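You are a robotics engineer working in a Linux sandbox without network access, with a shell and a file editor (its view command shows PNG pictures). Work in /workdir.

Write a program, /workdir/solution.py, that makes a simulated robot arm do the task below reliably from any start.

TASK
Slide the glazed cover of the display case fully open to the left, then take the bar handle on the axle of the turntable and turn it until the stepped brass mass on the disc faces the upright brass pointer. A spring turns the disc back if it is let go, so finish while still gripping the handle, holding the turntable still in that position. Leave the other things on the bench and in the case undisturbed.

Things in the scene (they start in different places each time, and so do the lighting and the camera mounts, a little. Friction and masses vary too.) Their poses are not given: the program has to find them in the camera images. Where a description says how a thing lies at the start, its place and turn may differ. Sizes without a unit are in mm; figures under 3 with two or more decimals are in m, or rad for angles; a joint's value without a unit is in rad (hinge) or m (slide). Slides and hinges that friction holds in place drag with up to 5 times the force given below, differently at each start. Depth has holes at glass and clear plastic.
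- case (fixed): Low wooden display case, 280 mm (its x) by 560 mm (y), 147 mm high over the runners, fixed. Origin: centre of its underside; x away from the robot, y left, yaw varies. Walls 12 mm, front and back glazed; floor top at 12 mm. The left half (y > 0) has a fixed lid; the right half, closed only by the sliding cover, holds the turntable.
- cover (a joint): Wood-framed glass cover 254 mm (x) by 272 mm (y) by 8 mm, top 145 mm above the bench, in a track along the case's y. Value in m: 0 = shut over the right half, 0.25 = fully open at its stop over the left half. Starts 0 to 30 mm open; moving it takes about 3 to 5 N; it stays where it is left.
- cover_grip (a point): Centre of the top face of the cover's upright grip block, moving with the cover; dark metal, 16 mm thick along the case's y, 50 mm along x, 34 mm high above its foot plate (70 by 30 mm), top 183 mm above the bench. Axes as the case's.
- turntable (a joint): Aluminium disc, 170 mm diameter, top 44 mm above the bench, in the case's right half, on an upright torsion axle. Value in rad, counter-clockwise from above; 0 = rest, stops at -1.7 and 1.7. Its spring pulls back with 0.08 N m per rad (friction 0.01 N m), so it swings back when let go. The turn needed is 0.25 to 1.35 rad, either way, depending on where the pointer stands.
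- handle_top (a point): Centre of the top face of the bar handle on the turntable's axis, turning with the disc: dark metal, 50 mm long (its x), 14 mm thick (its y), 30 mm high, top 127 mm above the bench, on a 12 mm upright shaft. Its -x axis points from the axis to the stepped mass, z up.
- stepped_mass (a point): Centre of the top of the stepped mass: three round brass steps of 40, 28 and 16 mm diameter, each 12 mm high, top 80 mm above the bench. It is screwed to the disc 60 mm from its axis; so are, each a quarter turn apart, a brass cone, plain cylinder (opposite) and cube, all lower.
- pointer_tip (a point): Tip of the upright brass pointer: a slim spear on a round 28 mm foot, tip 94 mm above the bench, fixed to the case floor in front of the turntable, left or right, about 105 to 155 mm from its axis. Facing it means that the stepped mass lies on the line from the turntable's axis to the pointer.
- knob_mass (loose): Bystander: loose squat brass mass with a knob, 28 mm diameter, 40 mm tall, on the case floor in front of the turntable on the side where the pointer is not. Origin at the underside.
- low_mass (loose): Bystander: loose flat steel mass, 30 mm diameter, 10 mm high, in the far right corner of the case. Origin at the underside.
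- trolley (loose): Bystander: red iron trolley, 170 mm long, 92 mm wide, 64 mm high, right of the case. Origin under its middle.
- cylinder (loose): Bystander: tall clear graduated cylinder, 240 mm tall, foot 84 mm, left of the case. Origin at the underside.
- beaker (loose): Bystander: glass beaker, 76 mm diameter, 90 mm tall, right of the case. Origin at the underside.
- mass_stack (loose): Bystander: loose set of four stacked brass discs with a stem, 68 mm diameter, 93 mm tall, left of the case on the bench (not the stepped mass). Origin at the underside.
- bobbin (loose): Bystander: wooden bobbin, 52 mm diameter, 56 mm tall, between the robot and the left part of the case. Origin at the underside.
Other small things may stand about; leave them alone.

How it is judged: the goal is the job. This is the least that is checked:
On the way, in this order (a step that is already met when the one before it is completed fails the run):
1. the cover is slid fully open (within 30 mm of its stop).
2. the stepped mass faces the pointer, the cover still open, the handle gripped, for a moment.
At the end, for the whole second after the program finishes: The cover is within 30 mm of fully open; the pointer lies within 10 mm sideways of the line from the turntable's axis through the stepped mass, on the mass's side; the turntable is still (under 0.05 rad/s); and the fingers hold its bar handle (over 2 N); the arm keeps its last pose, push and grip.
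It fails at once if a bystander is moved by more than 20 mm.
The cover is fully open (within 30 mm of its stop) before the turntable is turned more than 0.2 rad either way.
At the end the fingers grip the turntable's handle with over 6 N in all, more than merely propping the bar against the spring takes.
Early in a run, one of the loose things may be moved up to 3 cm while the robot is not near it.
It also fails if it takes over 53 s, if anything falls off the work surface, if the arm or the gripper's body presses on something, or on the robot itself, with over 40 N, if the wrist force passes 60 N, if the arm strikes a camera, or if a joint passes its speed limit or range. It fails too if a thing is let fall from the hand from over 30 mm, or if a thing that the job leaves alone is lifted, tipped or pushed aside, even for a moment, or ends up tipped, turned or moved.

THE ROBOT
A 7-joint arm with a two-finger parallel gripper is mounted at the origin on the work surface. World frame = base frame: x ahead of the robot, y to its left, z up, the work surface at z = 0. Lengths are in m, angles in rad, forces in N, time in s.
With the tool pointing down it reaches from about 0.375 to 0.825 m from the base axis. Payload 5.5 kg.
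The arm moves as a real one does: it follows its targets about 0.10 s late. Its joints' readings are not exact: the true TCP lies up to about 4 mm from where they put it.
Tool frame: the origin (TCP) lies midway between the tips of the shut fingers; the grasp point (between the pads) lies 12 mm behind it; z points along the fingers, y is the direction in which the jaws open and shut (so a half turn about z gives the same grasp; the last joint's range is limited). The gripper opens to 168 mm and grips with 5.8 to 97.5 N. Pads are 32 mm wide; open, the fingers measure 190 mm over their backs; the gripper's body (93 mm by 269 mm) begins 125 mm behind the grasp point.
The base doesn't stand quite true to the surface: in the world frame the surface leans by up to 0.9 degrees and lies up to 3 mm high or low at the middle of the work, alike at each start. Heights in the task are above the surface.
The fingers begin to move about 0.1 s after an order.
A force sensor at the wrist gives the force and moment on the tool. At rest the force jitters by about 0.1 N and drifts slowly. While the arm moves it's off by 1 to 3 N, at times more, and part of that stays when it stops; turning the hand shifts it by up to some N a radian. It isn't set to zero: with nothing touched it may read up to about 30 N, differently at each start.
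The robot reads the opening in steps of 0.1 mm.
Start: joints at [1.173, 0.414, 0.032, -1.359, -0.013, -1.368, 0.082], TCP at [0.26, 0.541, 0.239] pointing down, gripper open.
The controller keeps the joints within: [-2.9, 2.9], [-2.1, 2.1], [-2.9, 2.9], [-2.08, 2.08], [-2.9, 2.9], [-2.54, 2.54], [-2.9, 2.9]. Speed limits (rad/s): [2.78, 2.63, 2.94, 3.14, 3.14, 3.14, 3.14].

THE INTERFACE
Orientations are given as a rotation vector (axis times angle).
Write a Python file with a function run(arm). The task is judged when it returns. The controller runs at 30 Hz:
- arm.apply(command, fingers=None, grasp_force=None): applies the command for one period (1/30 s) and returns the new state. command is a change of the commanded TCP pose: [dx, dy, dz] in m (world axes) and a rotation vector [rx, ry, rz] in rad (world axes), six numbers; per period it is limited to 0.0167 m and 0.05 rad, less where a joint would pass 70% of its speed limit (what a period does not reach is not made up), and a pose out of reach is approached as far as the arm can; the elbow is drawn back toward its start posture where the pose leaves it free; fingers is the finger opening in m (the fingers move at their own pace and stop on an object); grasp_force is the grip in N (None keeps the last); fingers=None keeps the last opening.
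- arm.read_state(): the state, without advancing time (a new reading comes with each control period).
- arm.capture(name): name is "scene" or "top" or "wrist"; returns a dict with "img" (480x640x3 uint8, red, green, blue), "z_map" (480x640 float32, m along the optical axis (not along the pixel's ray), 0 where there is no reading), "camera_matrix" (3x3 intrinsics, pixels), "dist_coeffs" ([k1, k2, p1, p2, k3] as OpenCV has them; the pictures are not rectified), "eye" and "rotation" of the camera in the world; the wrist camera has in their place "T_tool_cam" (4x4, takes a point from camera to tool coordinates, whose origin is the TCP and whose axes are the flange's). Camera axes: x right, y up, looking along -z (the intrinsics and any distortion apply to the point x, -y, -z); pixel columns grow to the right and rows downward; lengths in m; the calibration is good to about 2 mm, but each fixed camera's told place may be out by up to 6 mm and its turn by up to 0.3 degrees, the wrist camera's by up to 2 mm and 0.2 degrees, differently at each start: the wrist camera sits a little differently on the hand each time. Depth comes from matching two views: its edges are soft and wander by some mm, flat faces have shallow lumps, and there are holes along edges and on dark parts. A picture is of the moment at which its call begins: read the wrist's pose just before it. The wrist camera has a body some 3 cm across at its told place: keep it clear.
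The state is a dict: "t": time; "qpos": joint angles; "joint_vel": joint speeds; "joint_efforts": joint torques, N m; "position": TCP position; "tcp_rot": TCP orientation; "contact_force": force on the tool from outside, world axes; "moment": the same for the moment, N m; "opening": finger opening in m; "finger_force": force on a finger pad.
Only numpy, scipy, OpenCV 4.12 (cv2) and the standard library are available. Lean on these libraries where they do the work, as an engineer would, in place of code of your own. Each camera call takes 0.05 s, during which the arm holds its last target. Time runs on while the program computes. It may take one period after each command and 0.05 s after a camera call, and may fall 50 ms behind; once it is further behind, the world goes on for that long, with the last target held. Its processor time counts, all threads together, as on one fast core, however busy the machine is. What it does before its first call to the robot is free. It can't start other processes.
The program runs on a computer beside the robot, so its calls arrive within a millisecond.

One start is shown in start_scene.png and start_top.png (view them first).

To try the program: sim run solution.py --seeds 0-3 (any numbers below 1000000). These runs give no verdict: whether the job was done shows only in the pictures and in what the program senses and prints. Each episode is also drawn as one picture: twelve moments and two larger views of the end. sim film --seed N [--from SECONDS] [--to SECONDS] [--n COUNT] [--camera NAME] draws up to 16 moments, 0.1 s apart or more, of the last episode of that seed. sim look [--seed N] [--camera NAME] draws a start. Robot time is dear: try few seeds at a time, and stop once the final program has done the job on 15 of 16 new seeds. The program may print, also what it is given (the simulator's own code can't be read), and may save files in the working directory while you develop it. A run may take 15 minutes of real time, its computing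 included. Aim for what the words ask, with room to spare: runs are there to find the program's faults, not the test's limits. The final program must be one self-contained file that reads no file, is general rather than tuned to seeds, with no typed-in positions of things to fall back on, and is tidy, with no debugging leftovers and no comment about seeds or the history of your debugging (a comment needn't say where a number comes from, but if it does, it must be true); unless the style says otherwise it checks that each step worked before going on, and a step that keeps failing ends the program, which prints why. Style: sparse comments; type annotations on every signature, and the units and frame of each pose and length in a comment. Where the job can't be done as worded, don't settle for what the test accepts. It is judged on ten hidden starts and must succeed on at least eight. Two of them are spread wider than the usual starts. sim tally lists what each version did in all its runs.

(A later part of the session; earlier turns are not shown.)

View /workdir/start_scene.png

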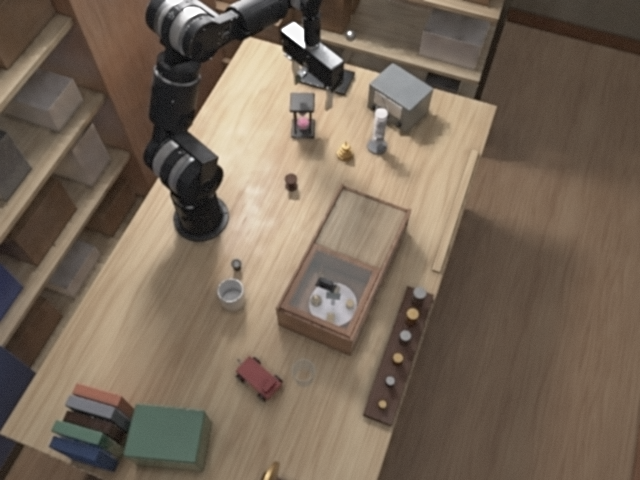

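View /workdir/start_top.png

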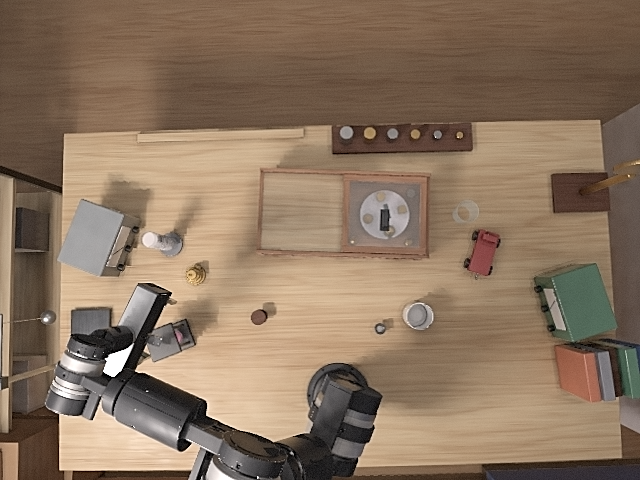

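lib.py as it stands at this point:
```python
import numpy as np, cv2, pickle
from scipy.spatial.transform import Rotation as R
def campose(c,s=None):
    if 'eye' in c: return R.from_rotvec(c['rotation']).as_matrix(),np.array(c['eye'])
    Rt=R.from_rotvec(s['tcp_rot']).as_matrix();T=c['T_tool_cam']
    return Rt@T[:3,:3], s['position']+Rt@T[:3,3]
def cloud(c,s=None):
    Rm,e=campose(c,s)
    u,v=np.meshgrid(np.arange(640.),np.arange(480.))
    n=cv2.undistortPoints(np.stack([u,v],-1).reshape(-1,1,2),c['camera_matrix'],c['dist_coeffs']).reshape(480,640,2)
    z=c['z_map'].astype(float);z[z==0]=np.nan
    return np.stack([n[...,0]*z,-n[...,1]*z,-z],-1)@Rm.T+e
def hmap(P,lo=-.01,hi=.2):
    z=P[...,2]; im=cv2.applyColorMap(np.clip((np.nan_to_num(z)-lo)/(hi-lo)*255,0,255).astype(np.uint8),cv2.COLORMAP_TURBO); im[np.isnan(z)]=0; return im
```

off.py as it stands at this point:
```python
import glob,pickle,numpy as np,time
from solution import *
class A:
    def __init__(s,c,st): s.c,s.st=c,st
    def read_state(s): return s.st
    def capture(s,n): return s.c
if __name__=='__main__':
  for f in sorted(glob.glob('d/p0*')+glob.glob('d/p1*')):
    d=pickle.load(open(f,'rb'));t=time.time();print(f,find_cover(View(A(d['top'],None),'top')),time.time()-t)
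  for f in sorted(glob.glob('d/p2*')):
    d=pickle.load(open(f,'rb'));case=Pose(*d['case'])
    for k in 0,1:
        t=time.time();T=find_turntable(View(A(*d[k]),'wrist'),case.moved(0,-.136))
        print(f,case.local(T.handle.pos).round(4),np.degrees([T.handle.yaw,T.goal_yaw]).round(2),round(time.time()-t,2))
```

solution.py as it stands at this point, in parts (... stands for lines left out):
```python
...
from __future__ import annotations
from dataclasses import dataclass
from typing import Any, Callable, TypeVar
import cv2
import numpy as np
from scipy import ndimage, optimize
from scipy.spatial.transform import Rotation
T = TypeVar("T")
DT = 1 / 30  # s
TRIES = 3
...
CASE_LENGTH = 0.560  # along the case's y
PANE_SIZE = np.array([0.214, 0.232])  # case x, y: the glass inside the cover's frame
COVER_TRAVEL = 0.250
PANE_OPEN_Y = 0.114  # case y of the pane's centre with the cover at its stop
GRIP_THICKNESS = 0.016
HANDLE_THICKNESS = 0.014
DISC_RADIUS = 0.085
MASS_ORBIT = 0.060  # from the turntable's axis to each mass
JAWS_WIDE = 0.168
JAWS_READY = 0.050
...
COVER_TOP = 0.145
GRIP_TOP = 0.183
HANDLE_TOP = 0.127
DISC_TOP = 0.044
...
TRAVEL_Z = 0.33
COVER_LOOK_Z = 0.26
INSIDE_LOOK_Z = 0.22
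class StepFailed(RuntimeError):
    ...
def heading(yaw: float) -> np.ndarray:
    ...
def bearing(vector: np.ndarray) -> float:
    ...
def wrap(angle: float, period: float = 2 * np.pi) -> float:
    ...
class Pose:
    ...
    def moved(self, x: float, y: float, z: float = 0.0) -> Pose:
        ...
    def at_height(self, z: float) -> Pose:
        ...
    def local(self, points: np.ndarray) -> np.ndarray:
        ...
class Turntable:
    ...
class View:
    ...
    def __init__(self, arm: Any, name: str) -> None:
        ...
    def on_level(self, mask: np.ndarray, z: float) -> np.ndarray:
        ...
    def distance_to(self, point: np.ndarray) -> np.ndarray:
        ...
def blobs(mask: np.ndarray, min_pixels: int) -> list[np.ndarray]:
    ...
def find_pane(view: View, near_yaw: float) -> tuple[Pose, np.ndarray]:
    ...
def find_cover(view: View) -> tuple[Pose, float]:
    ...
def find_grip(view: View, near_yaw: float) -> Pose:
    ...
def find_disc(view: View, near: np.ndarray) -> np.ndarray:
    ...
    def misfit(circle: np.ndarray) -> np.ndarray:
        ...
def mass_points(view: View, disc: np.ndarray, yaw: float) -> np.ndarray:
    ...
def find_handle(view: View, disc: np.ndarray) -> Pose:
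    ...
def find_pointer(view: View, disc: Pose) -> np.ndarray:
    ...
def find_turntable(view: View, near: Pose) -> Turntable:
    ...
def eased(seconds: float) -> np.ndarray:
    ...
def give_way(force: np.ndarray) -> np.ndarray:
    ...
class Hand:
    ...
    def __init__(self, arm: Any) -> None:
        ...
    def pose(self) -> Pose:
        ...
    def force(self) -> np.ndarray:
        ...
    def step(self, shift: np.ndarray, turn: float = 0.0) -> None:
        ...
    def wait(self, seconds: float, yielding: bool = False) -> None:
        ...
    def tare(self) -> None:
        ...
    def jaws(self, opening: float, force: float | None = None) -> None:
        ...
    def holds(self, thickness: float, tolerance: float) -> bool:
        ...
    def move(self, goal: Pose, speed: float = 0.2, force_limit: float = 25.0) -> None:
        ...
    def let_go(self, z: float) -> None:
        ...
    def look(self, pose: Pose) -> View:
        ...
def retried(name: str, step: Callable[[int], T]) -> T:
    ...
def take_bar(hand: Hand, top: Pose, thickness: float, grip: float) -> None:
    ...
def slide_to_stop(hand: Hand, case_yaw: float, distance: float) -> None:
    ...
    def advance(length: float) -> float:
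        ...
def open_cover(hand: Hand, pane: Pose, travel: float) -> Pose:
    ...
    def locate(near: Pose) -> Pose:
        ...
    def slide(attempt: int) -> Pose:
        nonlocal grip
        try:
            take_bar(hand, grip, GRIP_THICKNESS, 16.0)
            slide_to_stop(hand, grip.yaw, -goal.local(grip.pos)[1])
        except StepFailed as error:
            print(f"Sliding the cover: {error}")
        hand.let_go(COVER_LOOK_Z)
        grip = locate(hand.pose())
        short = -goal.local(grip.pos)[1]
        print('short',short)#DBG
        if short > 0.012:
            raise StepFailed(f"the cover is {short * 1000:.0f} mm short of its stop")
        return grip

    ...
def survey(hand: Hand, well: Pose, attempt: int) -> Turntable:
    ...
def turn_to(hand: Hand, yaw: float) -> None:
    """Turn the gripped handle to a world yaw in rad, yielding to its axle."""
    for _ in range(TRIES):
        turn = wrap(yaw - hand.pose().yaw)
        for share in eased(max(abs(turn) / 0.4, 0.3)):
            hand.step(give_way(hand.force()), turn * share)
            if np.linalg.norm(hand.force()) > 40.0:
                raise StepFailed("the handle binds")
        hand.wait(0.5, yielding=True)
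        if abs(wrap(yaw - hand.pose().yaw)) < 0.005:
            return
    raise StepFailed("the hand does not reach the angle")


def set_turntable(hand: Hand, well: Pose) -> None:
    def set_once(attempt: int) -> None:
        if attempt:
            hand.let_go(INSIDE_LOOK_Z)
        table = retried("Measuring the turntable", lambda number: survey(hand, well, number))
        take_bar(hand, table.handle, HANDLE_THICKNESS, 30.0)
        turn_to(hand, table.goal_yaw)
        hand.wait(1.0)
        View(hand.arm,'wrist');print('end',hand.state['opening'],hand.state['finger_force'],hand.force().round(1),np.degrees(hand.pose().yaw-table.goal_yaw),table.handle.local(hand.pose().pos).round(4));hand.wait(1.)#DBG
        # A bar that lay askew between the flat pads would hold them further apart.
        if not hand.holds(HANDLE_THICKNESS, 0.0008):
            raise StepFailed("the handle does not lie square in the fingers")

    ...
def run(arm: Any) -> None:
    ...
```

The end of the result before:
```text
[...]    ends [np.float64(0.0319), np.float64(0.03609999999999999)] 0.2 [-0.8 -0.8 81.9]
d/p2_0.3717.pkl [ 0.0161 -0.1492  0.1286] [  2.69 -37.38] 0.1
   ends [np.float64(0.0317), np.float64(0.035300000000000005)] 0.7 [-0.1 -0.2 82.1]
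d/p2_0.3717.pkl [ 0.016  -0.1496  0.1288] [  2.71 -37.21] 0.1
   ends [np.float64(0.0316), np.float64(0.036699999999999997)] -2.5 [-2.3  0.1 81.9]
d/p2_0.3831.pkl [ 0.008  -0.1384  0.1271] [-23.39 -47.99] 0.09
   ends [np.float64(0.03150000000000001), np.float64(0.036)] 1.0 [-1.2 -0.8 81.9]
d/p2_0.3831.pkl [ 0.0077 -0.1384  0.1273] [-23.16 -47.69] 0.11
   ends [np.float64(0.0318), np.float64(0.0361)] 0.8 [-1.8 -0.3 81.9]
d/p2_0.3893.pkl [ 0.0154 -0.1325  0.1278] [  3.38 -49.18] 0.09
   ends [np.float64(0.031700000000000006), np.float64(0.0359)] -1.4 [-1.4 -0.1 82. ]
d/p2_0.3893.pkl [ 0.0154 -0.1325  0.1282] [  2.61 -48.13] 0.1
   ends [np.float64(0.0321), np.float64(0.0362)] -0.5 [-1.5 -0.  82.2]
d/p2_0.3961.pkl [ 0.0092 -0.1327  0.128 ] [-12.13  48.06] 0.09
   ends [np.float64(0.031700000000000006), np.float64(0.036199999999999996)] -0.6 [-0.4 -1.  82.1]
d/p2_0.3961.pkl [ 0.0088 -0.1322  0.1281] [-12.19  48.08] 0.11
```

```bash
cd /workdir; sim run solution.py --seeds 2-5
```

```text
seed 2: ran (30.1 s, 0.17 s of it while the program computed)
  peaks (forces smoothed over 0.04 s; joint_speed as a share of its limit): {'wrist_N': 35.17, 'joint_speed': 0.24}
  printed:
    grip 9.2833 0.015933000000000003 15.996023118495941 [-1.1 -1.6  0.4]
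    slid 57 0.231223504999209 11.882500975050812 18.74134850585054
    short -0.00013372672589151131
       ends [np.float64(0.0317), np.float64(0.0361)] 0.6 [-2.1 -0.1 82. ]
       ends [np.float64(0.03150000000000001), np.float64(0.0357)] 0.5 [-1.  -0.  81.9]
    survey [-23.61   0.79 -47.81   0.05] [ 0.3  0.5 -0.3] [ 0.019 -0.002 -0.055] 0.136
    grip 25.15 0.013959000000000001 29.977091252803802 [-4.1 -2.3 -0.8]
    end 0.013959000000000001 30.06735920906067 [-7.5 -3.  22.9] 0.04594332239466531 [-0.0007 -0.0012 -0.0249]
    The cover is open and the stepped mass is held facing the pointer.
    r_0.38308
seed 3: ran (32.37 s, 0.17 s of it while the program computed)
  peaks (forces smoothed over 0.04 s; joint_speed as a share of its limit): {'wrist_N': 28.29, 'joint_speed': 0.25}
  printed:
    grip 9.3833 0.015933000000000003 16.000933796167374 [-0.2 -1.8 -1.7]
    slid 49 0.2433104532072587 7.413457411367397 14.99654935233834
    short -0.002162132160569504
       ends [np.float64(0.0318), np.float64(0.03629999999999999)] -0.5 [-1.5 -0.7 82.1]
       ends [np.float64(0.032), np.float64(0.036000000000000004)] 0.6 [-2.5 -1.6 81.8]
    survey [-12.05   0.23  47.74   0.26] [-0.4  0.1 -0.2] [ 0.01  -0.006 -0.055] 0.129
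    grip 25.8917 0.013959000000000001 29.964291751384735 [-1.9 -4.8  0.9]
    end 0.013959000000000001 30.003593266010284 [-14.    7.6  23.2] 0.0943725833712439 [-0.0011 -0.001  -0.0247]
    The cover is open and the stepped mass is held facing the pointer.
    r_0.39610
seed 4: ran (29.78 s, 0.05 s of it while the program computed)
  peaks (forces smoothed over 0.04 s; joint_speed as a share of its limit): {'wrist_N': 32.46, 'joint_speed': 0.21}
  printed:
    grip 8.9667 0.016074 16.00212872028351 [ 0.4 -2.2 -0.4]
    slid 45 0.24409881600978856 8.613840569997315 14.935292411122731
    short 0.0010315167976159066
       ends [np.float64(0.031), np.float64(0.03520000000000001)] 0.8 [-1.2 -0.8 81.4]
       ends [np.float64(0.031400000000000004), np.float64(0.03590000000000001)] -0.2 [-1.4 -0.2 81.3]
    survey [-18.12  -0.64 -50.03  -0.1 ] [ 0.4  0.5 -0.2] [ 0.017 -0.006 -0.055] 0.132
    grip 24.5333 0.013959000000000001 29.964033365249634 [-2.1 -4.8 -1.3]
    end 0.013959000000000001 30.106690227985382 [  3.8  -8.3 -19.8] -0.008666139630088946 [-0.0004 -0.0036 -0.0239]
    The cover is open and the stepped mass is held facing the pointer.
    r_0.37272
seed 5: ran (29.98 s, 0.18 s of it while the program computed)
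  peaks (forces smoothed over 0.04 s; joint_speed as a share of its limit): {'wrist_N': 30.9, 'joint_speed': 0.22}
  printed:
    grip 9.1833 0.015933000000000003 16.002177000045776 [ 0.2  0.9 -0.9]
    slid 42 0.2476724875803825 11.973320299954551 22.917922469632156
    short 0.0022734986922231942
       ends [np.float64(0.031799999999999995), np.float64(0.0359)] -1.4 [-0.5 -1.1 81.6]
       ends [np.float64(0.032), np.float64(0.03610000000000001)] -0.2 [-0.8 -0.6 81.7]
    survey [-20.47   0.09 -49.25   0.14] [ 0.4  0.8 -0. ] [ 0.01  -0.006 -0.055] 0.137
    grip 24.8667 0.013959000000000001 29.975956678390503 [-1.9 -4.1 -0.5]
    end 0.013959000000000001 30.04858911037445 [  6.8  -8.2 -18.4] -0.046333061673029884 [-0.0005 -0.004  -0.0237]
    The cover is open and the stepped mass is held facing the pointer.
    r_0.38169
seed 2 drawn, picture: /workdir/pics/film_15_2.png
seed 3 drawn, picture: /workdir/pics/film_15_3.png
seed 4 drawn, picture: /workdir/pics/film_15_4.png
seed 5 drawn, picture: /workdir/pics/film_15_5.png
4 run
```

```bash
cd /workdir; cat > v2.py <<'E'
from lib import *
import sys
np.set_printoptions(suppress=True,linewidth=200,precision=2)
rows=[]
for n,f in enumerate(sys.argv[1:]):
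    S,L=pickle.load(open(f'd/{f}.pkl','rb'))
    if n==0:
        for r in L[(L[:,0]>L[-1,0]-7.5)][::5]: print(np.r_[r[0],r[1:4]*1000,np.degrees(r[4]),r[5:11],r[11]*1000,r[12],np.degrees(r[13:])])
        for r in L[(L[:,0]>9.2)&(L[:,0]<15)][::4]: print(np.r_[r[0],r[1:4]*1000,r[5:8],r[11]*1000,r[12]])
    _,c,s=S[-1];rows.append(np.hstack([c['img'][...,::-1],hmap(cloud(c,s),0,.15)])[:345])
cv2.imwrite('v.png',np.vstack(rows))
E
python3 v2.py r_0.39610 r_0.38308 r_0.37272 r_0.38169
```

View /workdir/v.png

View /workdir/pics/film_15_3.png

```text
[  23.59  634.01 -106.73  138.13  -11.93   -0.32   -0.14   -0.27   -0.01   -0.11    0.03   50.05    0.     -5.8    32.75    0.08  -78.42   -0.05  -68.8     6.22]
[  23.76  634.48 -106.82  133.23  -11.93   -0.12   -0.07    0.72   -0.01   -0.11    0.03   50.05    0.     -5.85   32.8     0.16  -79.05   -0.1   -67.89    6.26]
[  23.93  633.73 -106.74  122.13  -11.93   -0.4     0.59    0.38   -0.01   -0.12    0.03   50.05    0.     -5.89   33.33    0.22  -79.82   -0.14  -66.7     6.28]
[  24.09  632.75 -106.65  111.14  -11.93   -0.17    0.22   -0.78   -0.01   -0.12    0.03   50.05    0.     -5.93   33.9     0.28  -80.51   -0.17  -65.62    6.31]
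[  24.26  632.6  -106.68  105.37  -11.94   -0.72    0.24   -0.43   -0.01   -0.11    0.02   50.05    0.     -5.98   34.18    0.36  -80.92   -0.22  -64.95    6.35]
[  24.43  632.86 -106.71  104.48  -11.93   -0.81    0.18    0.12   -0.01   -0.11    0.02   50.05    0.     -6.05   34.2     0.46  -81.     -0.29  -64.81    6.39]
[  24.59  632.83 -106.71  104.21  -11.93   -0.57    0.11    0.31   -0.01   -0.12    0.02   50.05    0.     -6.12   34.2     0.57  -81.03   -0.35  -64.81    6.44]
[  24.79  632.6  -106.68  103.84  -11.93   -0.16   -0.06   -0.1    -0.01   -0.11    0.03   50.05    0.     -6.19   34.2     0.68  -81.07   -0.42  -64.8     6.49]
[  24.96  632.5  -106.67  103.58  -11.93   -0.1    -0.15   -0.11   -0.02   -0.11    0.02   29.75    0.     -6.25   34.2     0.77  -81.1    -0.48  -64.8     6.53]
[  25.12  632.03 -108.76  103.49  -11.9    -1.82   -0.25    3.08   -0.01    0.39    0.01   14.1     8.04   -6.34   34.2     0.83  -81.15   -0.72  -64.79    6.55]
[  25.29  632.03 -108.71  103.52  -11.91   -0.36   -6.05   -6.85   -1.55    0.04    0.05   14.1     8.01   -6.42   34.16    0.91  -81.19   -0.72  -64.76    6.55]
[  25.46  632.04 -108.71  103.51  -11.92   -1.61   -4.62   -1.33   -1.15    0.34    0.05   14.1     8.     -6.49   34.13    0.98  -81.22   -0.72  -64.74    6.55]
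[  25.66  632.03 -108.71  103.51  -11.94   -0.84   -5.1    -0.76   -1.08    0.16    0.05   13.96   29.98   -6.57   34.11    1.05  -81.24   -0.72  -64.73    6.55]
[  25.82  632.03 -108.71  103.51  -11.95   -0.99   -5.01   -0.11   -1.06    0.23    0.04   13.96   29.97   -6.63   34.09    1.12  -81.27   -0.72  -64.72    6.55]
[  25.99  632.03 -108.7   103.51  -11.98   -0.69   -5.26   -0.29   -1.21    0.13    0.04   13.96   29.96   -6.7    34.07    1.18  -81.29   -0.72  -64.72    6.57]
[  26.16  632.04 -108.69  103.51  -11.39   -1.69   -3.67    0.23   -0.82    0.51    0.02   13.96   29.95   -6.83   34.02    1.36  -81.34   -0.82  -64.7     6.04]
[  26.32  632.05 -108.65  103.52   -9.52   -1.12   -3.89   -3.63   -0.82    0.37    0.01   13.96   29.95   -7.1    33.91    1.8   -81.5    -1.09  -64.66    4.37]
[  26.49  632.06 -108.57  103.52   -6.62   -1.8    -2.1    -3.05   -0.43    0.5    -0.01   13.96   29.95   -7.51   33.75    2.42  -81.69   -1.45  -64.63    1.74]
[  26.66  632.06 -108.49  103.52   -2.79   -1.8    -0.87   -1.59   -0.24    0.57   -0.02   13.96   29.94   -8.02   33.57    3.19  -81.93   -1.9   -64.59   -1.75]
[  26.82  632.05 -108.37  103.52    1.85   -1.71   -0.69   -0.97   -0.21    0.57   -0.03   13.96   29.95   -8.6    33.36    4.09  -82.21   -2.42  -64.55   -6.  ]
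[  26.99  632.04 -108.25  103.52    7.13   -1.6    -0.01   -1.48   -0.18    0.59   -0.05   13.96   29.96   -9.23   33.15    5.05  -82.5    -2.98  -64.52  -10.84]
[  27.16  632.01 -108.12  103.51   12.84   -2.69    0.45   -0.81   -0.13    0.6    -0.07   13.96   29.99   -9.89   32.93    6.05  -82.81   -3.55  -64.49  -16.11]
[  27.32  631.98 -107.97  103.51   18.75   -3.24    1.78   -0.49   -0.05    0.61   -0.09   13.96   30.02  -10.53   32.72    7.03  -83.11   -4.1   -64.46  -21.59]
[  27.49  631.93 -107.84  103.51   24.63   -2.88    1.91   -0.93   -0.06    0.55   -0.09   13.96   30.04  -11.13   32.53    7.93  -83.4    -4.61  -64.42  -27.06]
[  27.66  631.87 -107.73  103.5    30.25   -2.98    1.68   -0.08   -0.03    0.5    -0.12   13.96   30.07  -11.66   32.36    8.73  -83.66   -5.06  -64.39  -32.33]
[  27.82  631.81 -107.62  103.5    35.39   -2.98    2.01   -0.31    0.01    0.49   -0.13   13.96   30.08  -12.1    32.23    9.38  -83.87   -5.41  -64.37  -37.18]
[  27.99  631.75 -107.54  103.5    39.84   -2.77    2.25   -0.56   -0.      0.42   -0.13   13.96   30.11  -12.41   32.13    9.84  -84.03   -5.67  -64.35  -41.42]
[  28.16  631.7  -107.47  103.49   43.43   -2.43    2.44   -0.87   -0.02    0.37   -0.15   13.96   30.11  -12.58   32.07   10.1   -84.13   -5.81  -64.33  -44.9 ]
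[  28.32  631.68 -107.44  103.5    46.04   -3.32    4.21    0.84    0.46    0.52   -0.14   13.96   30.12  -12.61   32.05   10.15  -84.16   -5.83  -64.32  -47.48]
[  28.49  631.65 -107.42  103.49   47.59   -4.4     5.71    0.87    0.77    0.79   -0.14   13.96   30.12  -12.61   32.05   10.15  -84.16   -5.83  -64.32  -49.04]
[  28.66  631.63 -107.45  103.51   48.02    0.35    7.57   -5.35    1.35   -0.4    -0.15   13.96   30.09  -12.43   32.05    9.88  -84.16   -5.69  -64.24  -49.58]
[  28.82  631.64 -107.45  103.56   48.03    4.51    3.73  -21.26    0.38   -1.36   -0.13   13.96   30.02  -12.07   32.06    9.39  -84.16   -5.46  -64.09  -49.75]
[  28.99  631.65 -107.47  103.5    48.04    2.71    4.28    0.64    0.65   -0.67   -0.13   13.96   30.01  -11.75   32.09    8.95  -84.13   -5.27  -63.99  -49.89]
[  29.16  631.72 -107.5   103.45   47.95  -13.79    8.81   24.14    1.95    3.72   -0.15   13.96   30.    -11.39   32.22    8.42  -83.94   -4.97  -64.02  -50.04]
[  29.32  631.72 -107.49  103.45   47.97  -12.57    6.96   21.11    1.51    3.34   -0.16   13.96   30.    -11.11   32.29    8.02  -83.83   -4.77  -64.02  -50.2 ]
[  29.49  631.73 -107.51  103.45   47.97  -13.68    7.49   22.4     1.62    3.67   -0.15   13.96   30.    -10.87   32.36    7.67  -83.73   -4.57  -64.02  -50.36]
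[  29.66  631.74 -107.52  103.45   47.97  -13.84    7.42   22.57    1.61    3.72   -0.15   13.96   30.    -10.65   32.43    7.33  -83.63   -4.38  -64.03  -50.51]
[  29.82  631.73 -107.52  103.45   47.97  -12.93    7.36   21.58    1.59    3.46   -0.14   13.96   30.    -10.44   32.49    7.02  -83.54   -4.2   -64.04  -50.65]
[  29.99  631.74 -107.53  103.45   47.97  -13.74    7.45   22.92    1.62    3.7    -0.14   13.96   30.    -10.25   32.55    6.73  -83.45   -4.03  -64.04  -50.78]
[  30.21  631.74 -107.53  103.45   47.97  -13.19    6.86   21.75    1.46    3.55   -0.17   13.96   30.    -10.06   32.61    6.45  -83.36   -3.88  -64.05  -50.9 ]
[  30.38  631.74 -107.54  103.45   47.96  -12.79    7.43   21.52    1.58    3.47   -0.15   13.96   30.     -9.9    32.66    6.2   -83.29   -3.72  -64.06  -51.01]
[  30.54  631.75 -107.55  103.45   47.96  -13.78    7.46   23.21    1.61    3.76   -0.14   13.96   30.     -9.74   32.71    5.96  -83.21   -3.59  -64.07  -51.12]
[  30.71  631.74 -107.55  103.45   47.96  -12.55    7.23   21.89    1.55    3.39   -0.16   13.96   30.     -9.59   32.76    5.73  -83.14   -3.46  -64.07  -51.22]
[  30.88  631.75 -107.55  103.45   47.96  -13.24    7.31   22.07    1.56    3.58   -0.15   13.96   30.     -9.45   32.81    5.52  -83.08   -3.33  -64.08  -51.31]
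[  31.04  631.76 -107.56  103.44   47.96  -13.66    7.47   23.28    1.6     3.7    -0.14   13.96   30.     -9.31   32.85    5.32  -83.02   -3.22  -64.09  -51.4 ]
[  9.22 601.08 -97.31 161.25  -0.99  -1.53  -1.03  15.93  16.  ]
[  9.35 601.08 -97.31 161.26  -0.78  -1.61  -0.63  15.93  16.  ]
[  9.48 601.07 -97.3  161.26  -0.44  -2.1   -1.2   15.93  16.  ]
[  9.62 601.07 -97.29 161.26  -0.46  -6.18  -2.91  15.93  16.01]
[  9.75 601.06 -96.93 161.26   1.13  -7.37  -2.94  15.93  16.03]
[  9.88 601.05 -95.93 161.26   2.49  -7.87  -3.52  16.07  16.04]
[ 10.02 600.98 -92.86 161.26   2.1   -7.4   -2.31  16.07  16.05]
[ 10.15 600.87 -87.82 161.25   1.67  -7.86  -1.61  16.07  16.05]
[ 10.28 600.73 -81.74 161.25   1.86  -8.72  -1.51  16.07  16.05]
[ 10.42 600.58 -74.75 161.26   1.15  -8.01  -2.48  16.07  16.05]
[ 10.55 600.39 -66.87 161.25   1.9   -7.53  -1.69  16.07  16.05]
[ 10.68 600.19 -58.21 161.25   1.7   -8.16  -2.43  16.07  16.05]
[ 10.82 599.99 -48.83 161.26   1.62  -7.44  -1.    16.07  16.05]
[ 10.95 599.76 -38.84 161.24   1.95  -7.63  -1.67  16.07  16.05]
[ 11.08 599.52 -28.33 161.25   2.08  -7.39  -2.16  16.07  16.05]
[ 11.22 599.27 -17.4  161.24   1.85  -8.11  -0.7   16.07  16.05]
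[ 11.35 599.01  -6.17 161.24   1.96  -7.48  -1.22  16.07  16.05]
[ 11.48 598.75   5.24 161.24   1.22  -7.63  -2.07  16.07  16.05]
[ 11.62 598.49  16.72 161.23   2.54  -7.74  -1.61  16.07  16.05]
[ 11.75 598.23  28.16 161.22   0.89  -7.79  -0.37  16.07  16.05]
[ 11.88 597.97  39.32 161.2    2.87  -7.65   5.27  16.07  16.04]
[ 12.02 597.7   50.11 161.18   7.76  -7.75   8.3   16.07  16.04]
[ 12.15 597.45  60.9  161.24  10.34  -7.7  -13.36  16.07  16.02]
[ 12.28 597.22  71.38 161.29   6.53  -7.24 -15.41  16.07  16.01]
[ 12.42 597.05  80.54 161.22  -7.67  -7.95   6.31  16.07  16.01]
[ 12.55 596.83  89.45 161.24  -2.9   -7.7   -2.88  16.07  16.01]
[ 12.68 596.65  97.67 161.23  -3.04  -7.44  -1.59  16.07  16.  ]
[ 12.82 596.49 104.85 161.22  -3.43  -7.61  -0.98  16.07  16.  ]
[ 12.95 596.34 111.12 161.21  -1.91  -7.32  -1.13  16.07  16.  ]
[ 13.08 596.21 116.4  161.21  -2.66  -7.51  -1.1   16.07  16.  ]
[ 13.22 596.12 120.62 161.2   -2.65  -7.53  -0.68  16.07  15.99]
[ 13.35 596.04 123.75 161.2   -2.38  -7.61  -0.58  16.07  15.99]
[ 13.48 596.   125.87 161.2   -1.98  -7.35  -0.58  15.93  15.99]
[ 13.62 595.97 127.02 161.2   -2.24  -7.59  -0.67  15.93  15.99]
[ 13.75 595.94 128.29 161.2   -2.69  -7.8   -0.04  15.93  15.99]
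[ 13.88 595.9  130.07 161.19  -2.52  -7.61   0.02  15.93  15.99]
[ 14.02 595.86 131.83 161.2   -2.47  -7.21   0.19  15.93  15.99]
[ 14.15 595.82 133.54 161.19  -2.79  -7.29   0.08  15.93  15.99]
[ 14.28 595.78 135.25 161.19  -2.03  -7.33  -0.37  15.93  15.99]
[ 14.42 595.74 136.94 161.19  -2.03  -7.63  -0.1   15.93  15.99]
[ 14.55 595.7  138.61 161.19  -2.48  -7.42  -0.18  15.93  15.99]
[ 14.68 595.66 140.27 161.18  -2.61  -7.37  -0.26  15.93  15.99]
[ 14.82 595.63 141.94 161.18  -2.46  -7.63  -0.15  15.93  15.99]
[ 14.95 595.59 143.59 161.18  -2.12  -7.36  -0.32  15.93  15.99]
```

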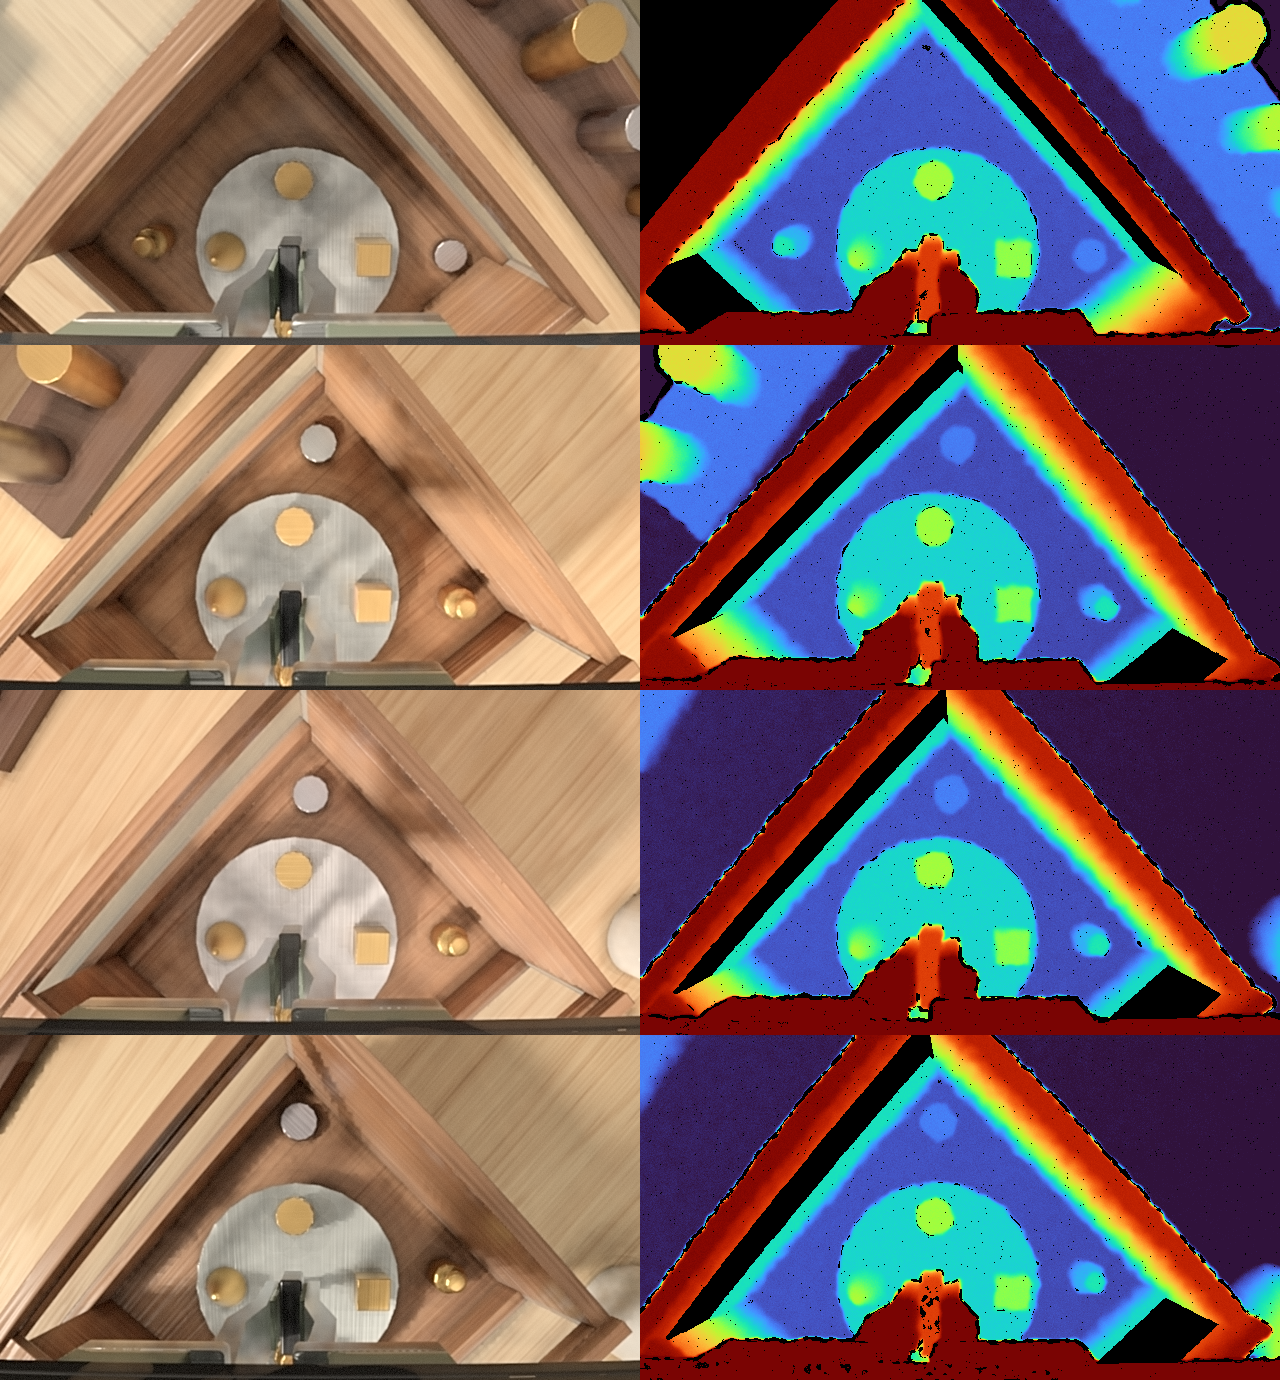

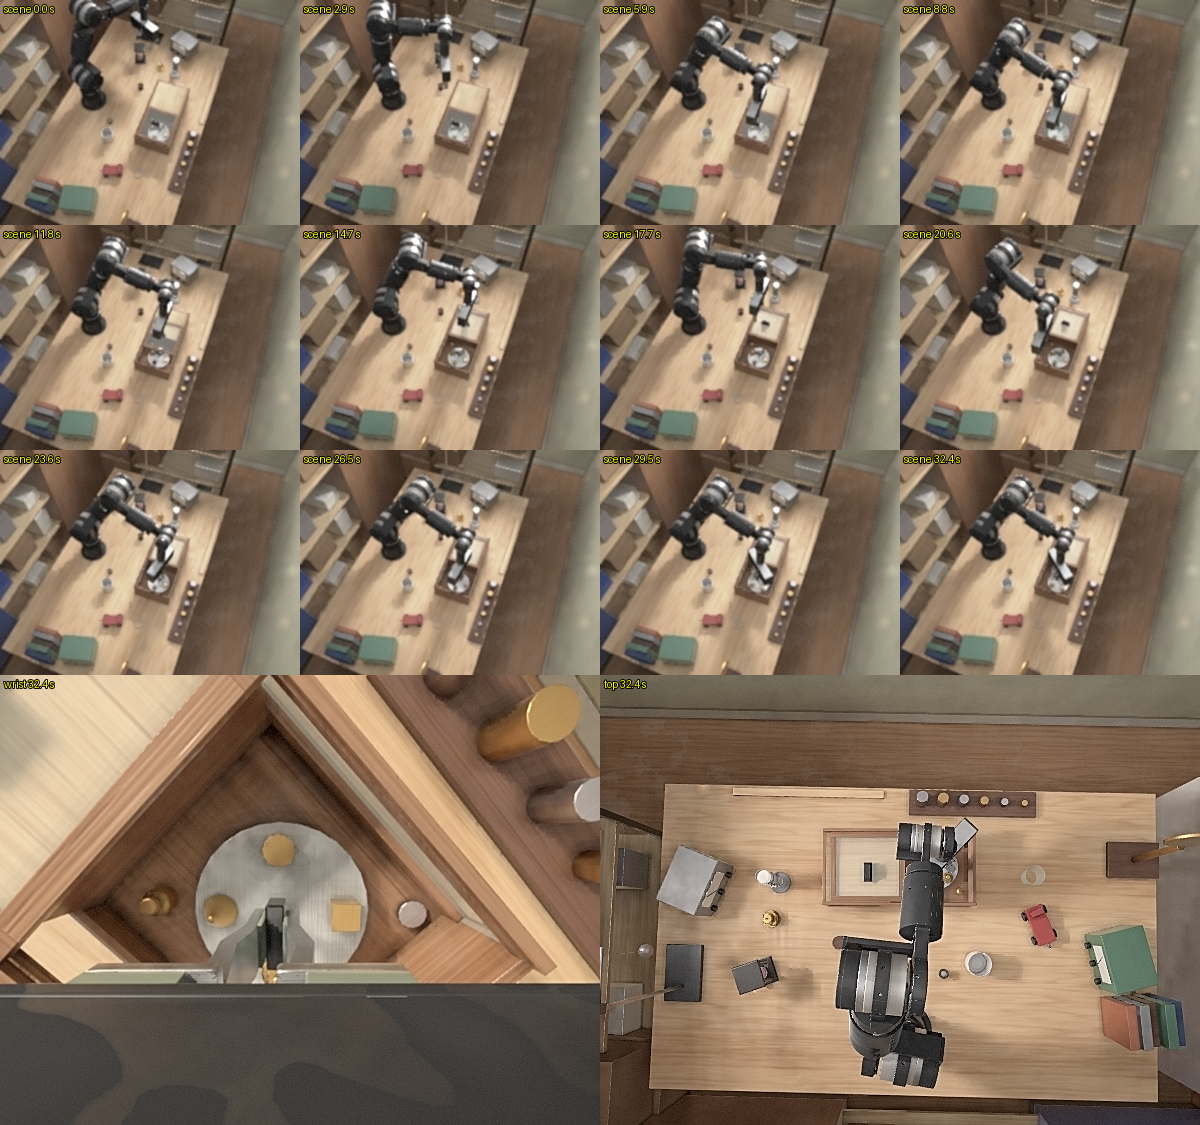

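```bash
cd /workdir; python3 - <<'E'
s=open('solution.py').read()
s=s.replace('''        hand.wait(0.5, yielding=True)
        if abs(wrap(yaw - hand.pose().yaw)) < 0.005:''','''        # The elbow drifts back after the turn and loads the axle, so keep yielding until that has passed.
        hand.wait(1.5, yielding=True)
        for _ in range(6):
            if np.linalg.norm(hand.force()) > 7.0:
                hand.wait(0.4, yielding=True)
        if abs(wrap(yaw - hand.pose().yaw)) < 0.008:''')
s=s.replace('''        turn_to(hand, table.goal_yaw)
        hand.wait(1.0)''','''        turn_to(hand, table.goal_yaw)
        hand.wait(0.8)''')
s=s.replace('''0.0008):
            raise''','''0.0008):
            turn_to(hand, table.handle.yaw)
            raise''')
s=s.replace("HANDLE_THICKNESS, 30.0","HANDLE_THICKNESS, 24.0").replace("GRIP_THICKNESS, 16.0","GRIP_THICKNESS, 17.0")
open('solution.py','w').write(s)
E
cat > chk.py <<'E'
import sys,io,contextlib
from lib import *
from off import A
import solution as S_
from solution import *
rows=[]
def proj(c,s,P):
    Rm,e=campose(c,s);q=(np.atleast_2d(P)-e)@Rm*[1,-1,-1]
    return cv2.projectPoints(q,np.zeros(3),np.zeros(3),c['camera_matrix'],c['dist_coeffs'])[0][:,0]
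for f in sys.argv[1:]:
    S,L=pickle.load(open(f'd/{f}.pkl','rb'))
    with contextlib.redirect_stdout(io.StringIO()):
        _,c,s=S[-2];v=View(A(c,s),'wrist');yaw=bearing(R.from_rotvec(s['tcp_rot']).as_matrix()[:,0])
        _,c2,s2=S[-1];T=find_turntable(v,Pose(s2['position'],yaw))
    w=View(A(c2,s2),'wrist');ty=bearing(R.from_rotvec(s2['tcp_rot']).as_matrix()[:,0]);d=T.handle.pos-[0,0,.083]
    cone,cube=[mass_points(w,d,ty+a) for a in (np.pi/2,-np.pi/2)]
    top=lambda m:m[m[:,2]>np.percentile(m[:,2],97)-.006].mean(0)
    dy=bearing(top(cone)-top(cube))-np.pi/2
    r=np.linalg.norm((T.pointer-d)[:2]);F=np.linalg.norm(L[:,5:8],axis=1)
    print(f,'turn',np.degrees(ty-T.handle.yaw).round(1),'disc-tool deg',np.degrees(wrap(dy-ty)).round(2),'side mm',round(1000*r*np.sin(dy-T.goal_yaw),1),'peakF',F.max().round(1),L[F.argmax(),[0,5,6,7]].round(1),'rate',np.abs(np.diff(L[-30:,4])*30).max().round(4),'qmax',np.abs(L[:,13:]).max(0).round(1))
    k=3;im=cv2.resize(c['img'][...,::-1],None,fx=k,fy=k,interpolation=cv2.INTER_CUBIC)
    a=np.linspace(0,6.283,40);circ=np.c_[np.cos(a),np.sin(a),0*a]
    for P in (d+.085*circ,np.r_[T.pointer[:2],d[2]-.028]+.014*circ[::3],[np.r_[T.pointer[:2],d[2]+.05]]):
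        for p in proj(c,s,np.array(P)): cv2.circle(im,tuple(((p+.5)*k).astype(int)),2,(0,255,0),-1)
    u,vv=(proj(c,s,d*.62+T.pointer*.38)[0]*k).astype(int)
    rows.append(cv2.getRectSubPix(im,(660,660),(float(u),float(vv))))
if len(rows)>=4: cv2.imwrite('v.png',np.vstack([np.hstack(rows[:2]),np.hstack(rows[2:4])]))
E
python3 chk.py r_0.39610 r_0.38308 r_0.37272 r_0.38169
```

View /workdir/v.png

```bash
cd /workdir; sim run solution.py --seeds 6-11 | grep -v -e ends -e drawn | tee o.txt; python3 chk.py $(grep -o 'r_0[0-9.]*' o.txt)
```

```text
r_0.39610 turn 59.8 disc-tool deg 0.16 side mm 0.3 peakF 29.2 [ 29.2 -13.8   8.8  24.1] rate 0.0018 qmax [1.2 0.6 0.4 1.6 0.1 1.6 0.9]
r_0.38308 turn -24.9 disc-tool deg 0.34 side mm 0.9 peakF 37.8 [ 26.8 -10.3  -1.   36.4] rate 0.0016 qmax [1.2 0.6 0.4 1.6 0.1 1.6 0.7]
r_0.37272 turn -31.3 disc-tool deg 0.52 side mm 1.3 peakF 36.9 [26.3 -5.5 -3.3 36.4] rate 0.002 qmax [1.2 0.5 0.5 1.8 0.1 1.6 0.8]
r_0.38169 turn -28.8 disc-tool deg 0.63 side mm 1.2 peakF 32.5 [ 11.4  11.7 -12.7 -27.5] rate 0.0021 qmax [1.2 0.5 0.5 1.8 0.1 1.6 0.7]
```

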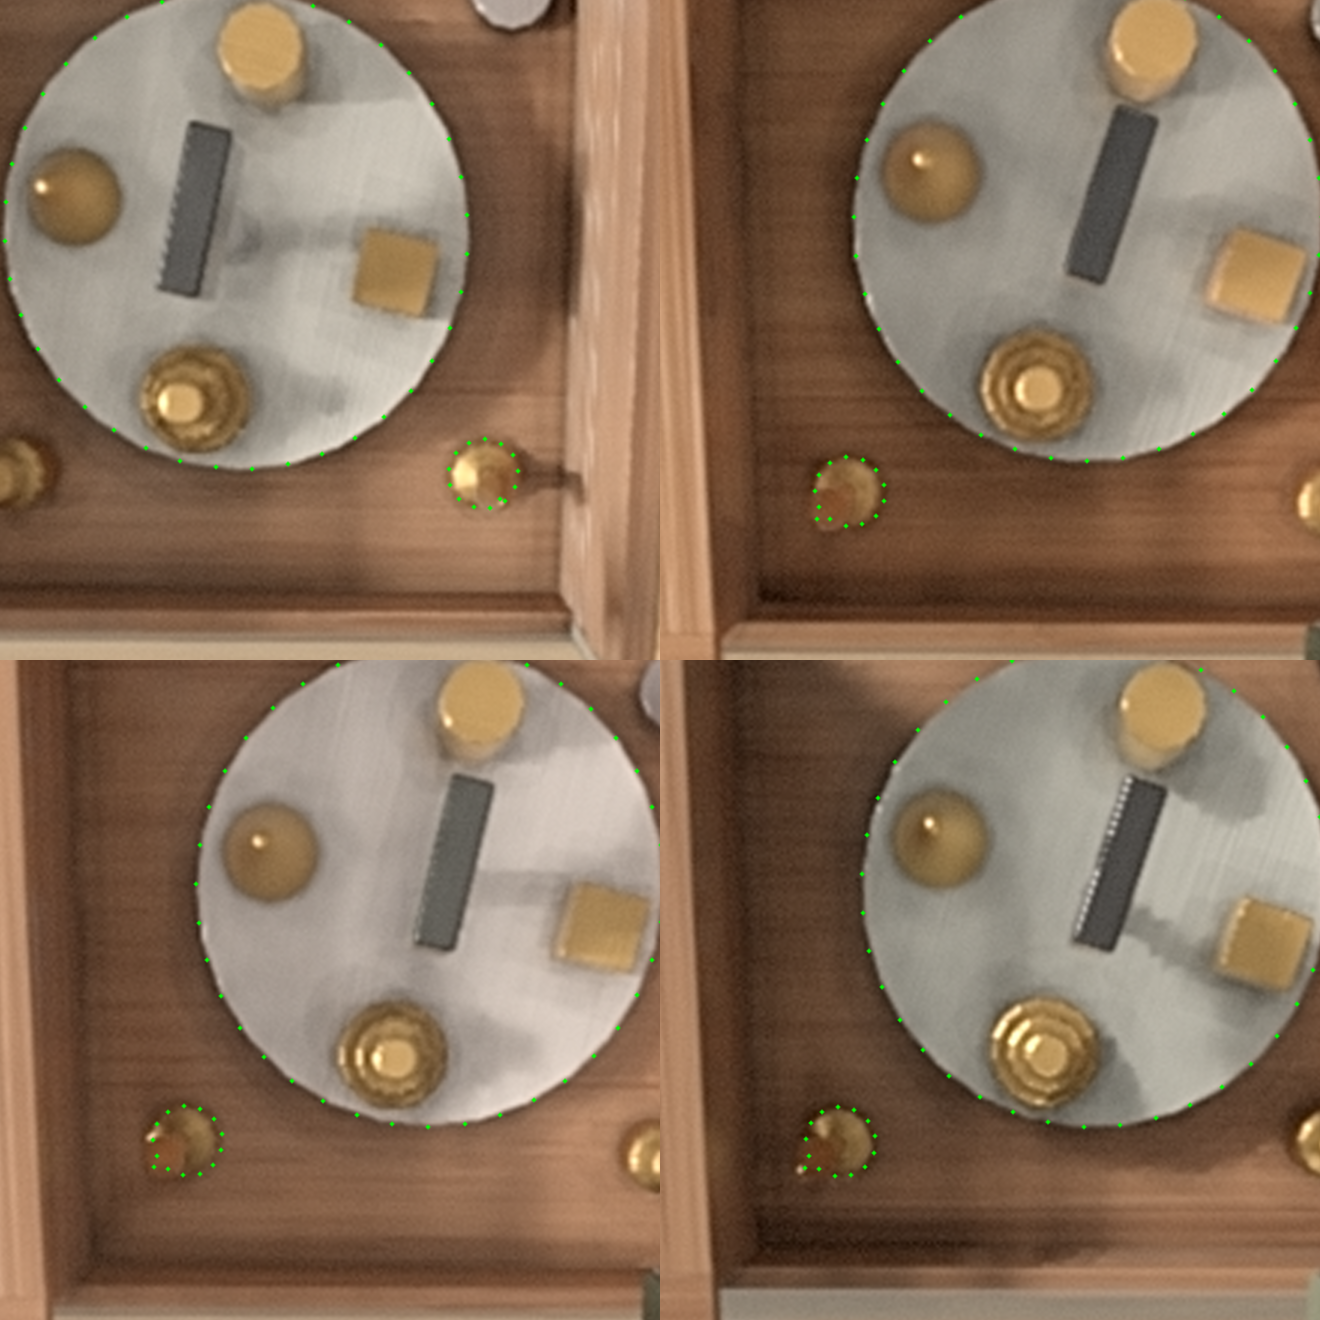

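```text
seed 6: ran (31.0 s, 0.17 s of it while the program computed)
  peaks (forces smoothed over 0.04 s; joint_speed as a share of its limit): {'wrist_N': 31.53, 'joint_speed': 0.21}
  printed:
    grip 8.95 0.015933000000000003 16.9957834482193 [-0.1  3.1 -1. ]
    slid 31 0.23936401814350747 4.782828636532709 12.668875183645145
    short 0.0020022463657400486
    survey [-8.   -0.14 44.26 -0.3 ] [ 0.2 -0.7 -0. ] [ 0.024 -0.002 -0.055] 0.142
    grip 24.05 0.013959000000000001 23.96230638027191 [-2.5 -3.5 -0.1]
    end 0.013959000000000001 24.008100628852844 [ 0.3 -4.5  0.8] 0.010403513923397908 [-0.0008 -0.001  -0.0241]
    The cover is open and the stepped mass is held facing the pointer.
    r_0.40884
seed 7: ran (33.23 s, 0.05 s of it while the program computed)
  peaks (forces smoothed over 0.04 s; joint_speed as a share of its limit): {'wrist_N': 31.63, 'joint_speed': 0.2}
  printed:
    grip 8.65 0.016074 17.000146508216858 [-0.9 -3.2  0.3]
    slid 11 0.24760822797329757 12.062883777511857 20.629708144656945
    short 0.01751518717625148
    Opening the cover, try 1: the cover is 18 mm short of its stop
    grip 20.3 0.016074 17.00213849544525 [ 7.  -3.9 -3.3]
    slid 11 0.01751518717625148 1.2268874778191539 7.284873056513102
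    short 0.017627892328112713
    Opening the cover, try 2: the cover is 18 mm short of its stop
    grip 28.25 0.016074 17.01173722743988 [ 8.8 -4.4 -5.1]
    slid 12 0.017627892328112713 11.88877569118199 18.189918973895786
    short 0.017707479846033675
    Opening the cover, try 3: the cover is 18 mm short of its stop
    Stopped: Opening the cover failed 3 times: the cover is 18 mm short of its stop
    r_0.36858
seed 8: ran (32.17 s, 0.17 s of it while the program computed)
  peaks (forces smoothed over 0.04 s; joint_speed as a share of its limit): {'wrist_N': 29.41, 'joint_speed': 0.23}
  printed:
    grip 8.65 0.015933000000000003 16.995839774608612 [-1.  -1.8 -1.3]
    slid 48 0.25 8.729872666808447 16.055773019808715
    short 0.0014363799727709285
    survey [-1.02  0.24 46.86  0.38] [-0.1 -0.4  0.1] [ 0.022 -0.007 -0.055] 0.141
    grip 24.6167 0.013959000000000001 23.951448798179626 [ 1.  -5.3 -2.8]
    end 0.013959000000000001 24.005360305309296 [-0.8 -3.2  5.2] 0.022192211763864513 [-0.0007 -0.0012 -0.0248]
    The cover is open and the stepped mass is held facing the pointer.
    r_0.40366
seed 9: ran (41.83 s, 0.33 s of it while the program computed)
  peaks (forces smoothed over 0.04 s; joint_speed as a share of its limit): {'wrist_N': 43.55, 'joint_speed': 0.25}
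  printed:
    grip 9.2833 0.015933000000000003 16.998460292816162 [-0.1  0.1 -2.4]
    slid 41 0.24488861457928568 4.665585112121199 15.486603883656848
    short -0.00016820241128987125
    survey [21.33 -0.24 49.2   0.53] [ 0.  -0.3  0. ] [ 0.02   0.    -0.055] 0.146
    grip 25.625 0.013959000000000001 23.997706174850464 [  2.8  -4.  -12. ]
    Turning the turntable, try 1: the handle binds
    survey [24.14 -0.25 49.49 -0.26] [-0.1 -0.5  0.1] [ 0.021  0.    -0.055] 0.146
    grip 34.45 0.013959000000000001 23.994767367839813 [ 1.9  3.  -0.1]
    end 0.013959000000000001 24.003864526748657 [ 4.4 -2.4  1.2] -0.0021114101376670767 [-0.0002  0.0021 -0.024 ]
    The cover is open and the stepped mass is held facing the pointer.
    r_0.38202
seed 10: ran (32.27 s, 0.11 s of it while the program computed)
  peaks (forces smoothed over 0.04 s; joint_speed as a share of its limit): {'wrist_N': 30.0, 'joint_speed': 0.26}
  printed:
    grip 9.4333 0.015933000000000003 16.98720932006836 [-0.9 -2.1  0.6]
    slid 37 0.2422003330684598 4.2112021229493415 15.68203496015888
    short -0.0013622220360716823
    survey [ 9.63 -0.91 38.18  0.12] [ 0.1 -0.   0.2] [ 0.017 -0.009 -0.056] 0.132
    grip 25.525 0.013959000000000001 24.0000781416893 [ 0.3  3.4 16. ]
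    end 0.013959000000000001 24.001209139823914 [-1.6 -5.2  0.9] -0.05042012621019569 [-0.0008 -0.0021 -0.0241]
    The cover is open and the stepped mass is held facing the pointer.
    r_0.40842
seed 11: ran (30.81 s, 0.14 s of it while the program computed)
  peaks (forces smoothed over 0.04 s; joint_speed as a share of its limit): {'wrist_N': 29.81, 'joint_speed': 0.19}
  printed:
    grip 8.7667 0.015933000000000003 16.99816793203354 [ 0.2  0.1 -2.2]
    slid 44 0.24232177328184795 10.121319142377155 16.673908738644766
    short 0.00452380022316041
    survey [-20.58  -0.37 -51.57  -0.8 ] [-0.   0.6 -0.1] [ 0.012  0.    -0.055] 0.125
    grip 24.3917 0.013959000000000001 23.99097740650177 [-1.6  2.7 -0.1]
    end 0.013959000000000001 24.050138890743256 [ 3.4  4.9 -1.6] 0.010090569938172051 [-0.0001 -0.0007 -0.0239]
    The cover is open and the stepped mass is held facing the pointer.
    r_0.37857
6 run
r_0.40884 turn 52.3 disc-tool deg -0.26 side mm -0.3 peakF 33.9 [ 10.6  14.1  -6.3 -30.2] rate 0.0009 qmax [1.2 0.5 0.4 1.8 0.1 1.6 0.8]
Traceback (most recent call last):
  File "/workdir/chk.py", line 14, in <module>
    _,c2,s2=S[-1];T=find_turntable(v,Pose(s2['position'],yaw))
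                    ~~~~~~~~~~~~~~^^^^^^^^^^^^^^^^^^^^^^^^^^^^
  File "/workdir/solution.py", line 230, in find_turntable
    disc = find_disc(view, near.pos)
  File "/workdir/solution.py", line 172, in find_disc
    raise StepFailed("the disc is not in view")
solution.StepFailed: the disc is not in view
```

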